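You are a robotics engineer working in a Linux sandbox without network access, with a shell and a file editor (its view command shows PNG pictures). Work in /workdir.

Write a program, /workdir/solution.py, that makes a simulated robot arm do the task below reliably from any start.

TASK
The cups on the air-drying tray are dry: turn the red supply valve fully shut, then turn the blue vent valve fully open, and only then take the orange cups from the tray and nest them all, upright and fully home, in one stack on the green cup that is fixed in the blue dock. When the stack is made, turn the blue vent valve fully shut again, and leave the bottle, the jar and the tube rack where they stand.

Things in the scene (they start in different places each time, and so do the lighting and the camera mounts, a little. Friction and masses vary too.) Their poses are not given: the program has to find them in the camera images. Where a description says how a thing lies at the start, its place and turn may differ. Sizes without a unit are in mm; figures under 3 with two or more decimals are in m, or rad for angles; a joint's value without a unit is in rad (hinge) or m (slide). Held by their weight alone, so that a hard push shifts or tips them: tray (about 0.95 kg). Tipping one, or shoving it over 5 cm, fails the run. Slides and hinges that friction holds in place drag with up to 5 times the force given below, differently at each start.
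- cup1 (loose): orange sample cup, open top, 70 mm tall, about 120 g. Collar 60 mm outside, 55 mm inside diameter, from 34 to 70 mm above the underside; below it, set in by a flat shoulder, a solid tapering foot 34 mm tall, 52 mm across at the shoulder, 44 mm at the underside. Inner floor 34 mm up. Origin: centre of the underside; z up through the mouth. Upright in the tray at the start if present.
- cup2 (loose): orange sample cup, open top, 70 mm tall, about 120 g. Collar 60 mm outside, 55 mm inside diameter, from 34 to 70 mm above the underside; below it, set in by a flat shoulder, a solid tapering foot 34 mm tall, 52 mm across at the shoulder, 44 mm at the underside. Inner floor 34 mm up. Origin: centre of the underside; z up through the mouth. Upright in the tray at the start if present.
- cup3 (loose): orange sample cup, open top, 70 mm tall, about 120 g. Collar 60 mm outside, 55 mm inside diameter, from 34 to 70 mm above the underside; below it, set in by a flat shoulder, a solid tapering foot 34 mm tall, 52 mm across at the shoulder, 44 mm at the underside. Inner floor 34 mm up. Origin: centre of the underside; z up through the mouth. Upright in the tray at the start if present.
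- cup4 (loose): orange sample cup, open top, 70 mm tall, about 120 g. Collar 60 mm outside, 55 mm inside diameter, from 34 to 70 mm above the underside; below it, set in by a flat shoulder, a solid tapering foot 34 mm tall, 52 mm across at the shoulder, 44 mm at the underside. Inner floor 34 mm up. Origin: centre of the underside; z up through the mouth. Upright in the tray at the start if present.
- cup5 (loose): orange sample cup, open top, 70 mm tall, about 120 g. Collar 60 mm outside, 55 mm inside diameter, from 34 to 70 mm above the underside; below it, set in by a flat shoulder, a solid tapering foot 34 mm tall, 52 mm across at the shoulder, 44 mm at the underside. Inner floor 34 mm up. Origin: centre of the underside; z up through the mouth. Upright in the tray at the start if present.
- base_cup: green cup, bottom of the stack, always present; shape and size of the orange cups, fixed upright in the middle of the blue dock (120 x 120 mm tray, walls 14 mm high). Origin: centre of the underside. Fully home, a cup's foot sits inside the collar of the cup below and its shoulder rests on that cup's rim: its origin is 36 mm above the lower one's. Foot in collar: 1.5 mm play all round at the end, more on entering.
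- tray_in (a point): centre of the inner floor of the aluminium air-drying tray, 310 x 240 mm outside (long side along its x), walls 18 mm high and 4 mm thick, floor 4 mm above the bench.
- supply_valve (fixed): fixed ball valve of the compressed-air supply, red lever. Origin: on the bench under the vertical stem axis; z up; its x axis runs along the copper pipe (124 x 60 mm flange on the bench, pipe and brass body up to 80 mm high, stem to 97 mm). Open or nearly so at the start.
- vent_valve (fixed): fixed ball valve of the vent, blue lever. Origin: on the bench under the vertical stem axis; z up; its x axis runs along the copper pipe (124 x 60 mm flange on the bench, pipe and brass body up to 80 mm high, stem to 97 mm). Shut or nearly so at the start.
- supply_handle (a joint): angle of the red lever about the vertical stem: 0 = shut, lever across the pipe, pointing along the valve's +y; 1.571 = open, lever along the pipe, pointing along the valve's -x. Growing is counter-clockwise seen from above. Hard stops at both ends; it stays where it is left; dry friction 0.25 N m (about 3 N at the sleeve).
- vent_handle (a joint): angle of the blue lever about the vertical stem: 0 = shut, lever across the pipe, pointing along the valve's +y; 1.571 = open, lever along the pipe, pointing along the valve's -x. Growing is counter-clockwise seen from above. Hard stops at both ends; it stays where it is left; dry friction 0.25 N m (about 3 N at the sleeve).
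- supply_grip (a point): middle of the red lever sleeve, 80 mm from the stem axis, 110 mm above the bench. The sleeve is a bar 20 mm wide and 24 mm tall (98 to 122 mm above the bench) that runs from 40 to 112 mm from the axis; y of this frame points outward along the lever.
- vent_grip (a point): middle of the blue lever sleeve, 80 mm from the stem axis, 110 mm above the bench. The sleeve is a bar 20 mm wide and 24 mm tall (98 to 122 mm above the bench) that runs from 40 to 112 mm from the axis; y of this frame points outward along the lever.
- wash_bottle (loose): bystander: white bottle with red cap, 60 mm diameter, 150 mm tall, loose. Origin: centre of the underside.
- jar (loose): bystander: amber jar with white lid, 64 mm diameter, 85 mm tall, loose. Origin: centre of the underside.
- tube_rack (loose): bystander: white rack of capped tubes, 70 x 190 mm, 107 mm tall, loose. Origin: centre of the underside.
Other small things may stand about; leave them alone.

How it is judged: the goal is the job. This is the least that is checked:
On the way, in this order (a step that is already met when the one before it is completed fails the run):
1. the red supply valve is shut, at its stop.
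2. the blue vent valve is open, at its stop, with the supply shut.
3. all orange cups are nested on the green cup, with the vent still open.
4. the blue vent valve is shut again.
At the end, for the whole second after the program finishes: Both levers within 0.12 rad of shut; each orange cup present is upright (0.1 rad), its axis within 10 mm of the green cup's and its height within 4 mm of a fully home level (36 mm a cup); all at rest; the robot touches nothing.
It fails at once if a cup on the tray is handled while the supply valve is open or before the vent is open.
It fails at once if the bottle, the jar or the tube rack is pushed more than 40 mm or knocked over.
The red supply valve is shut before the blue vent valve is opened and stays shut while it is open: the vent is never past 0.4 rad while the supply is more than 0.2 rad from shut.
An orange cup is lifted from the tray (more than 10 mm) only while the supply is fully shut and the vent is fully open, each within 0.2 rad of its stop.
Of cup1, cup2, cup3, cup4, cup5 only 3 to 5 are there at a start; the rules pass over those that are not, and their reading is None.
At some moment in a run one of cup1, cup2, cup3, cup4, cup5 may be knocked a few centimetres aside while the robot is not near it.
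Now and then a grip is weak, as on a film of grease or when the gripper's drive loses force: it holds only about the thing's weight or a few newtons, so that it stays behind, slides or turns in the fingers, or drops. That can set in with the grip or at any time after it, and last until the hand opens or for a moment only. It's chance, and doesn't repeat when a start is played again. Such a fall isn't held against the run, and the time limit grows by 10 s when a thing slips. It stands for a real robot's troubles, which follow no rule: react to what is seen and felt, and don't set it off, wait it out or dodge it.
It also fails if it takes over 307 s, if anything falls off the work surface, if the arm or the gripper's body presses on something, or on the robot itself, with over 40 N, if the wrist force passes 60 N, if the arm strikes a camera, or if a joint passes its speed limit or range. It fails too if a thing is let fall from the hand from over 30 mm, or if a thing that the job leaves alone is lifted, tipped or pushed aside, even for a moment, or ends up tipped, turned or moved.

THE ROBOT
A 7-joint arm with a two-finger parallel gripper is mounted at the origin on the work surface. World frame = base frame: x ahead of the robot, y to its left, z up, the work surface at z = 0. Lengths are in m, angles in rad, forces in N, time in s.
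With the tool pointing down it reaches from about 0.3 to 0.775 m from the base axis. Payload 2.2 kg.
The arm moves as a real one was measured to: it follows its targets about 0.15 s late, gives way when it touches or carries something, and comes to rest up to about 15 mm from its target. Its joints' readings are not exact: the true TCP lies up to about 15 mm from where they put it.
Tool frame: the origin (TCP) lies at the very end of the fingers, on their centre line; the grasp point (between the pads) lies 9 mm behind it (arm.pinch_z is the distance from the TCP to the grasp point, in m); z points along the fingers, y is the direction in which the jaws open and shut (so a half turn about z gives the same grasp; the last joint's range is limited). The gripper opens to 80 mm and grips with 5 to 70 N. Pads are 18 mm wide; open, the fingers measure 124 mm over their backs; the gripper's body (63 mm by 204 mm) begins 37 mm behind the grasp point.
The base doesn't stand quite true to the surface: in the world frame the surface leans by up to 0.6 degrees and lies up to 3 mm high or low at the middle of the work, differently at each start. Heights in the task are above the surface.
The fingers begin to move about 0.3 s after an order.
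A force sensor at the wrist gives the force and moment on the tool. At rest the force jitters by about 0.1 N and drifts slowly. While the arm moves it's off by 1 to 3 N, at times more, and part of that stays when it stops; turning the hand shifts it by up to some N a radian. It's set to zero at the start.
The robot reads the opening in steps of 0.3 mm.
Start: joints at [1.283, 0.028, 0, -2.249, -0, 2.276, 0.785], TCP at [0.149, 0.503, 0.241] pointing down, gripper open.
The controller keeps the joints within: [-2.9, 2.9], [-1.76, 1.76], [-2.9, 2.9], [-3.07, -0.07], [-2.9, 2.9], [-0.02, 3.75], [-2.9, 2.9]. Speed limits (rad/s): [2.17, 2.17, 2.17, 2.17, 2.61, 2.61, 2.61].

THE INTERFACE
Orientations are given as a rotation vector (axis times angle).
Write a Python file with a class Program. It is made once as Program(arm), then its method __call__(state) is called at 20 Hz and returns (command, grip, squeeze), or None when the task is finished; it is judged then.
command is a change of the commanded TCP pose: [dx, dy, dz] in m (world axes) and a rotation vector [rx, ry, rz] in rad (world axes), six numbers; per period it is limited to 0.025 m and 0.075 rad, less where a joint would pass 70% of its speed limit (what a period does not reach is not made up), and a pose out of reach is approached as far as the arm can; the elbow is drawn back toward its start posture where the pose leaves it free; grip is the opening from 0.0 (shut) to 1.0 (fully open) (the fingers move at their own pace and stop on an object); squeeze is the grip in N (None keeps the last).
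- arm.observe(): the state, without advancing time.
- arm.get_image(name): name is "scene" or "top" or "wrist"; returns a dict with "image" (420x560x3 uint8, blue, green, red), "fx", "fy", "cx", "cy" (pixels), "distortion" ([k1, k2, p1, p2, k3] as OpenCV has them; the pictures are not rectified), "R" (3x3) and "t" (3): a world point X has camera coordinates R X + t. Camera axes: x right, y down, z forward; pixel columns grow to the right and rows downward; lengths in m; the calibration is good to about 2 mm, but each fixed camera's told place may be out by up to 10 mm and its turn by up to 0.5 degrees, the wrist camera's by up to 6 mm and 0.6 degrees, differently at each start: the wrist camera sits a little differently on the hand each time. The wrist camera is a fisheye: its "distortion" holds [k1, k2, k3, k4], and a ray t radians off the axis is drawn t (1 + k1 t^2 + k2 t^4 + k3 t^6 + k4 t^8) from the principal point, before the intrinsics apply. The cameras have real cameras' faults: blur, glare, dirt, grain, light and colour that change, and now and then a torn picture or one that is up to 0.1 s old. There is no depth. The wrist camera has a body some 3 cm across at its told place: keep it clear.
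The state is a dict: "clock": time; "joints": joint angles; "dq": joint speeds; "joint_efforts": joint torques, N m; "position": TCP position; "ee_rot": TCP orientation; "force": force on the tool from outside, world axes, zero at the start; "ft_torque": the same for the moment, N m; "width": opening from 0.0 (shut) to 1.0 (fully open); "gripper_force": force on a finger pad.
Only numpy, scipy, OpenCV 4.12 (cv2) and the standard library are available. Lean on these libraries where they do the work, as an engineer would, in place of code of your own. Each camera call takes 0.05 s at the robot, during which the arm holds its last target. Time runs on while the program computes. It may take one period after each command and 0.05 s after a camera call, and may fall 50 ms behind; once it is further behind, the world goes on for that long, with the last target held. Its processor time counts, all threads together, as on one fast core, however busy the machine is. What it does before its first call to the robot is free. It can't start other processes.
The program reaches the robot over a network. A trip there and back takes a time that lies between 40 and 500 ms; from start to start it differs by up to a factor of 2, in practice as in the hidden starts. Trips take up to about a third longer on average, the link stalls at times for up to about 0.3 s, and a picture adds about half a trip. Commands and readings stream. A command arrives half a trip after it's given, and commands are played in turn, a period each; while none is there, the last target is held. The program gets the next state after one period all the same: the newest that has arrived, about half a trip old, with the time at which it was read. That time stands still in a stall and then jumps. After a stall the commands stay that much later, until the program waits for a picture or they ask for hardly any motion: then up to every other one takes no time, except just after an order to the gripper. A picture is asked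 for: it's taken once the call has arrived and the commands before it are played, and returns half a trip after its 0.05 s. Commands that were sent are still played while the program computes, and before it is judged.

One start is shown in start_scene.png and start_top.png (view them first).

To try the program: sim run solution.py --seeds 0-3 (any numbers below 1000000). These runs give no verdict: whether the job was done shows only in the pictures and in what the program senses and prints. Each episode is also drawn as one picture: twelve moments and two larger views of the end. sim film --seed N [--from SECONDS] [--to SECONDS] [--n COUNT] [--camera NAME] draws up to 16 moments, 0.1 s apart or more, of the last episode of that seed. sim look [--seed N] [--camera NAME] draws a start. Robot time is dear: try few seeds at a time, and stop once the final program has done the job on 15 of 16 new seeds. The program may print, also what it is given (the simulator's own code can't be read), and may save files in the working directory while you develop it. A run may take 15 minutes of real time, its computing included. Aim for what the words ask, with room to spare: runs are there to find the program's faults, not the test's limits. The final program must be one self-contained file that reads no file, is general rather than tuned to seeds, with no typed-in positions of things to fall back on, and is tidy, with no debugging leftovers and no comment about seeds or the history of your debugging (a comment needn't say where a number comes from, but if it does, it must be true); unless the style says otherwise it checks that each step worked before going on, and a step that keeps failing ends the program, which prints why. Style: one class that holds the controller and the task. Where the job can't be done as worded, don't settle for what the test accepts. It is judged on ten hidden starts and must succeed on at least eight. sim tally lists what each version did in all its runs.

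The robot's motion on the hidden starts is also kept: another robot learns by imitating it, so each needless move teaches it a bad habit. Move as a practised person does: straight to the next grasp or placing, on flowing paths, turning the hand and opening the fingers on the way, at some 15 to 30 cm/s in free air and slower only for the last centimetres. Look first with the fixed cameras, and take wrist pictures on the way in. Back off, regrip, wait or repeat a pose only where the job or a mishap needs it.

View /workdir/start_scene.png

View /workdir/start_top.png

```bash
cd /workdir; ls -la; sim --help; sim run --help; sim look --help; sim film --help; nproc; python3 -V; python3 -c "import matplotlib"
```

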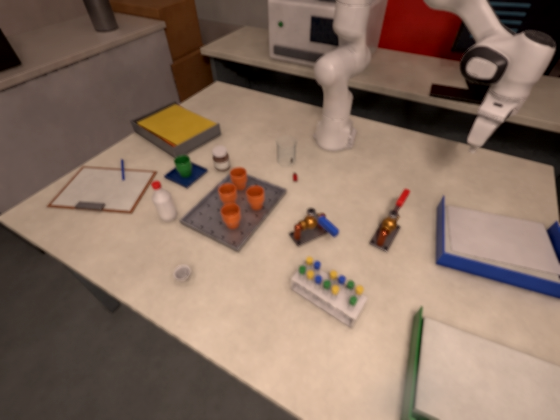

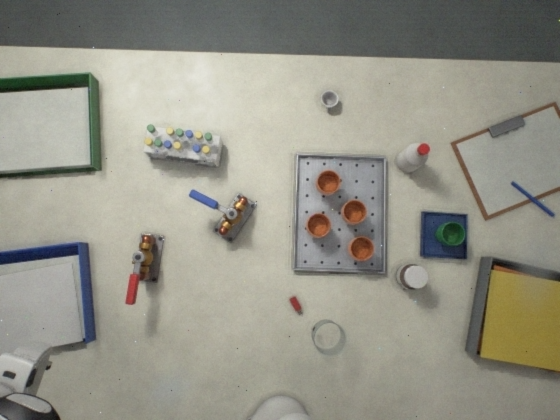

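```text
total 556
drwxr-xr-x  3 agent agent   4096 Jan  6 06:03 .
drwxr-xr-x 23 root  root    4096 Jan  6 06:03 ..
drwxr-xr-x  2 agent agent   4096 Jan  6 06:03 pics
-rw-r--r--  1 agent agent 256784 Jan  1  1970 start_scene.png
-rw-r--r--  1 agent agent 295493 Jan  1  1970 start_top.png
usage: sim [-h] {run,look,film,tally} ...

positional arguments:
  {run,look,film,tally}

options:
  -h, --help            show this help message and exit
usage: sim run [-h] [--seeds SEEDS] [--film] program

positional arguments:
  program

options:
  -h, --help     show this help message and exit
  --seeds SEEDS
  --film
usage: sim look [-h] [--seed SEED] [--camera CAMERA]

options:
  -h, --help       show this help message and exit
  --seed SEED
  --camera CAMERA
usage: sim film [-h] [--seed SEED] [--from START] [--to STOP] [--n N]
                [--camera CAMERA]

options:
  -h, --help       show this help message and exit
  --seed SEED
  --from START
  --to STOP
  --n N
  --camera CAMERA
4
Python 3.13.15
Traceback (most recent call last):
  File "<string>", line 1, in <module>
    import matplotlib
ModuleNotFoundError: No module named 'matplotlib'
```

```bash
cd /workdir; for s in 1 2 3; do sim look --seed $s --camera top; done; sim look --seed 1 --camera wrist; ls -la pics; cat > probe.py <<'E'
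import numpy as np, cv2, pickle, time, os
class Program:
    def __init__(s, arm):
        s.arm=arm
        print([a for a in dir(arm) if not a.startswith('_')], arm.pinch_z)
    def __call__(s, st):
        d={'st':st}
        for n in ('top','scene','wrist'):
            d[n]=s.arm.get_image(n)
            print(n,{k:v for k,v in d[n].items() if k!='image'}, s.arm.observe()['clock'])
        print(st)
        os.makedirs('d0',exist_ok=True)
        k=len(os.listdir('d0'))
        pickle.dump(d,open('d0/%d_%d.pk'%(k,os.getpid()),'wb'))
        return None
E
time sim run probe.py --seeds 0-1; ls d0
```

```text
picture: /workdir/pics/look_1.png
picture: /workdir/pics/look_2.png
picture: /workdir/pics/look_3.png
picture: /workdir/pics/look_4.png
total 1016
drwxr-xr-x 2 agent agent   4096 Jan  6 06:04 .
drwxr-xr-x 3 agent agent   4096 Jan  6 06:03 ..
-rw-r--r-- 1 agent agent 211260 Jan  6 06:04 look_1.png
-rw-r--r-- 1 agent agent 267119 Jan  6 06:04 look_2.png
-rw-r--r-- 1 agent agent 247291 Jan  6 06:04 look_3.png
-rw-r--r-- 1 agent agent 295086 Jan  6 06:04 look_4.png
seed 0: ran (1.8 s)
  peaks (forces smoothed over 0.04 s; joint_speed as a share of its limit): {'wrist_N': 0.05, 'joint_speed': 0.0}
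  printed:
    ['PlanningError', 'get_image', 'observe', 'pinch_z'] 0.0088
    top {'fx': 469.04374999999993, 'fy': 469.04374999999993, 'cx': 279.5, 'cy': 209.5, 'distortion': array([0., 0., 0., 0., 0.]), 'R': array([[-0.01018079, -0.99994063, -0.0038854 ],
           [-0.99353486,  0.01055479, -0.11303576],
           [ 0.11307006,  0.00270949, -0.99358332]]), 't': array([0.01690574, 0.53841592, 1.1750862 ])} 0.125
    scene {'fx': 294.62222222222226, 'fy': 294.62222222222226, 'cx': 279.5, 'cy': 209.5, 'distortion': array([ 0.003 , -0.0001,  0.    ,  0.    ,  0.    ]), 'R': array([[-0.49255244,  0.87014239,  0.01563097],
           [ 0.63554198,  0.37190864, -0.67658729],
           [-0.59454057, -0.32332058, -0.73619652]]), 't': array([ 0.22824845, -0.27631651,  1.31807422])} 0.3
    wrist {'fx': 207.41875000000002, 'fy': 207.9, 'cx': 279.5, 'cy': 209.5, 'distortion': array([0.3497, 0.0012, 0.    , 0.    ]), 'R': array([[ 9.58746924e-01, -2.84261035e-01, -2.55679479e-05],
           [-2.64489769e-01, -8.92095954e-01,  3.66346789e-01],
           [-1.04160927e-01, -3.51227095e-01, -9.30478387e-01]]), 't': array([-0.01525056,  0.44154143,  0.52948596])} 0.4583
    {'clock': 0.0, 'joints': array([ 1.28289445e+00,  3.11346813e-02,  1.10998798e-04, -2.24812515e+00,
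           -3.65269251e-07,  2.27635012e+00,  7.85410646e-01]), 'dq': array([-0.00089067, -0.00031151, -0.00087364, -0.00023729,  0.00021629,
            0.00091397,  0.00011226]), 'joint_efforts': array([-1.04351945e-01, -3.02843711e+01,  1.94315362e-02,  2.12018000e+01,
            4.64589256e-01,  2.39396770e+00, -2.87920497e-02]), 'position': array([0.14899424, 0.50334534, 0.23961451]), 'ee_rot': array([ 2.5156539 ,  1.87887075, -0.00366286]), 'force': array([0., 0., 0.]), 'ft_torque': array([-0.00373422, -0.00241543, -0.00561686]), 'gripper_force': 0.0, 'width': 1.0017391304347827}
seed 1: ran (1.81 s)
  peaks (forces smoothed over 0.04 s; joint_speed as a share of its limit): {'wrist_N': 0.05, 'joint_speed': 0.0}
  printed:
    ['PlanningError', 'get_image', 'observe', 'pinch_z'] 0.0088
    top {'fx': 469.04374999999993, 'fy': 469.04374999999993, 'cx': 279.5, 'cy': 209.5, 'distortion': array([0., 0., 0., 0., 0.]), 'R': array([[-0.01995522, -0.9997878 , -0.00511272],
           [-0.99320907,  0.02040964, -0.11453899],
           [ 0.11461903,  0.00279234, -0.9934056 ]]), 't': array([0.04177857, 0.5292392 , 1.19175619])} 0.125
    scene {'fx': 294.62222222222226, 'fy': 294.62222222222226, 'cx': 279.5, 'cy': 209.5, 'distortion': array([ 0.003 , -0.0001,  0.    ,  0.    ,  0.    ]), 'R': array([[-0.45459186,  0.89063024,  0.01113598],
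           [ 0.6391079 ,  0.33486814, -0.69239037],
           [-0.62039289, -0.30763794, -0.72143715]]), 't': array([ 0.20343311, -0.29265138,  1.2936974 ])} 0.3
    wrist {'fx': 207.41875000000002, 'fy': 207.9, 'cx': 279.5, 'cy': 209.5, 'distortion': array([0.3497, 0.0012, 0.    , 0.    ]), 'R': array([[ 9.58752546e-01, -2.84242071e-01, -2.63555107e-05],
           [-2.64471236e-01, -8.92099206e-01,  3.66352251e-01],
           [-1.04156234e-01, -3.51234183e-01, -9.30476237e-01]]), 't': array([-0.01524639,  0.44154094,  0.52948818])} 0.4667
    {'clock': 0.0, 'joints': array([ 1.28290134e+00,  3.11527355e-02,  1.21510001e-04, -2.24812812e+00,
            1.56734748e-06,  2.27637050e+00,  7.85397197e-01]), 'dq': array([-0.00074468,  0.0002488 ,  0.00066047,  0.00067707,  0.00065872,
            0.00042787,  0.00024011]), 'joint_efforts': array([-2.90111029e-01, -3.00510926e+01, -1.40331344e-01,  2.13555733e+01,
            5.20028477e-01,  2.43034946e+00, -2.95440898e-02]), 'position': array([0.1489857 , 0.50334951, 0.23960553]), 'ee_rot': array([ 2.51562693,  1.87890859, -0.00366537]), 'force': array([0., 0., 0.]), 'ft_torque': array([ 0.00554278, -0.01268162,  0.00375199]), 'gripper_force': 0.0, 'width': 1.0017391304347827}
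2 run
0_1107.pk
1_1105.pk

real	0m5.996s
user	0m0.044s
sys	0m0.008s
```

```bash
cd /workdir; python3 -c "
import cv2,numpy as np
I=[cv2.imread('pics/look_%d.png'%i) for i in (1,2,3,4)]
print([i.shape for i in I])
cv2.imwrite('m.png',cv2.resize(np.vstack([np.hstack(I[:2]),np.hstack(I[2:])]),None,fx=1.5,fy=1.5,interpolation=cv2.INTER_CUBIC))"; sim tally
```

View /workdir/m.png

```text
[(420, 560, 3), (420, 560, 3), (420, 560, 3), (420, 560, 3)]
version 1, probe.py: 2 runs, on seeds 0-1; peak wrist force 0 N, highest fall 0 mm, largest shift of a thing to be left alone 0 mm
The program as it stands hasn't run.
```

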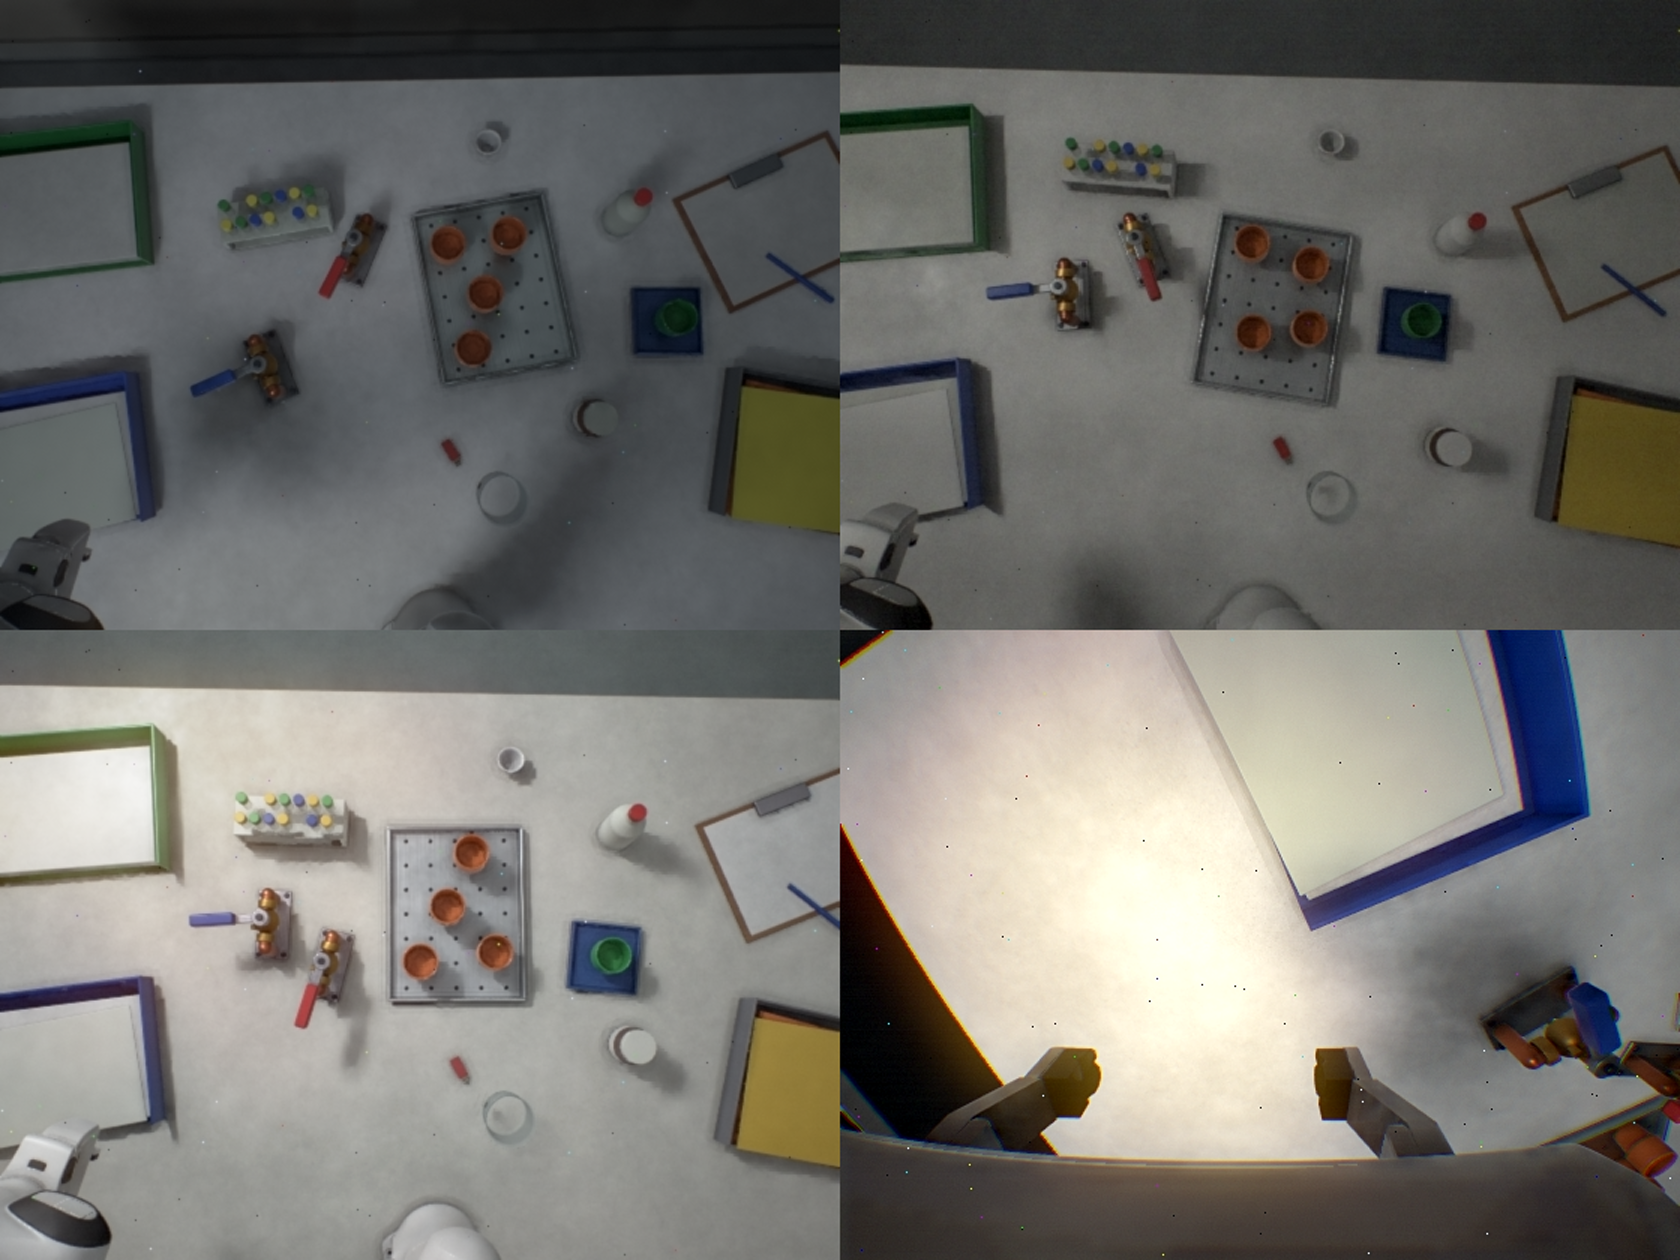

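```bash
cd /workdir; rm -r d0; cat > probe.py <<'E'
import numpy as np, cv2, pickle, time, os
class Program:
    def __init__(s, arm):
        s.arm=arm
    def __call__(s, st):
        d={'st':st}; T=[]
        for n in ('top','scene','wrist'):
            d[n]=s.arm.get_image(n); T.append(s.arm.observe()['clock'])
        os.makedirs('d0',exist_ok=True)
        k='%d'%(time.time_ns()%10**11//1000)
        print(k,T)
        pickle.dump(d,open('d0/%s.pk'%k,'wb'))
        return None
E
sim run probe.py --seeds 0-23 > log0.txt; python3 - <<'E'
import re,os,pickle,cv2,numpy as np
t=open('log0.txt').read()
for s,k,T in re.findall(r'seed (\d+):.*?printed:\s+(\d+) (\[.*?\])',t,re.S):
    os.rename('d0/%s.pk'%k,'d0/s%s.pk'%s); print(s,T)
I=[pickle.load(open('d0/s%d.pk'%i,'rb'))['top']['image'][60:380,70:530] for i in range(24)]
cv2.imwrite('m.png',np.vstack([np.hstack(I[i:i+4]) for i in range(0,24,4)]))
E
```

View /workdir/m.png

```text
0 [0.125, 0.3, 0.4583]
1 [0.125, 0.3, 0.4667]
2 [0.125, 0.2917, 0.4667]
3 [0.1417, 0.325, 0.5083]
4 [0.15, 0.3417, 0.5417]
5 [0.1333, 0.3, 0.475]
6 [0.1333, 0.3083, 0.4833]
7 [0.15, 0.3583, 0.5583]
8 [0.1667, 0.375, 0.5833]
9 [0.1333, 0.3, 0.4667]
10 [0.1333, 0.3083, 0.4833]
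11 [0.1667, 0.3917, 0.6167]
12 [0.15, 0.35, 0.55]
13 [0.1583, 0.3583, 0.5667]
14 [0.1417, 0.3417, 0.5333]
15 [0.1417, 0.3167, 0.5]
16 [0.1167, 0.2583, 0.4083]
17 [0.125, 0.3, 0.475]
18 [0.1667, 0.3833, 0.6083]
19 [0.1583, 0.3583, 0.5583]
20 [0.1583, 0.3583, 0.5583]
21 [0.1667, 0.4, 0.625]
22 [0.125, 0.2917, 0.4667]
23 [0.15, 0.35, 0.55]
```

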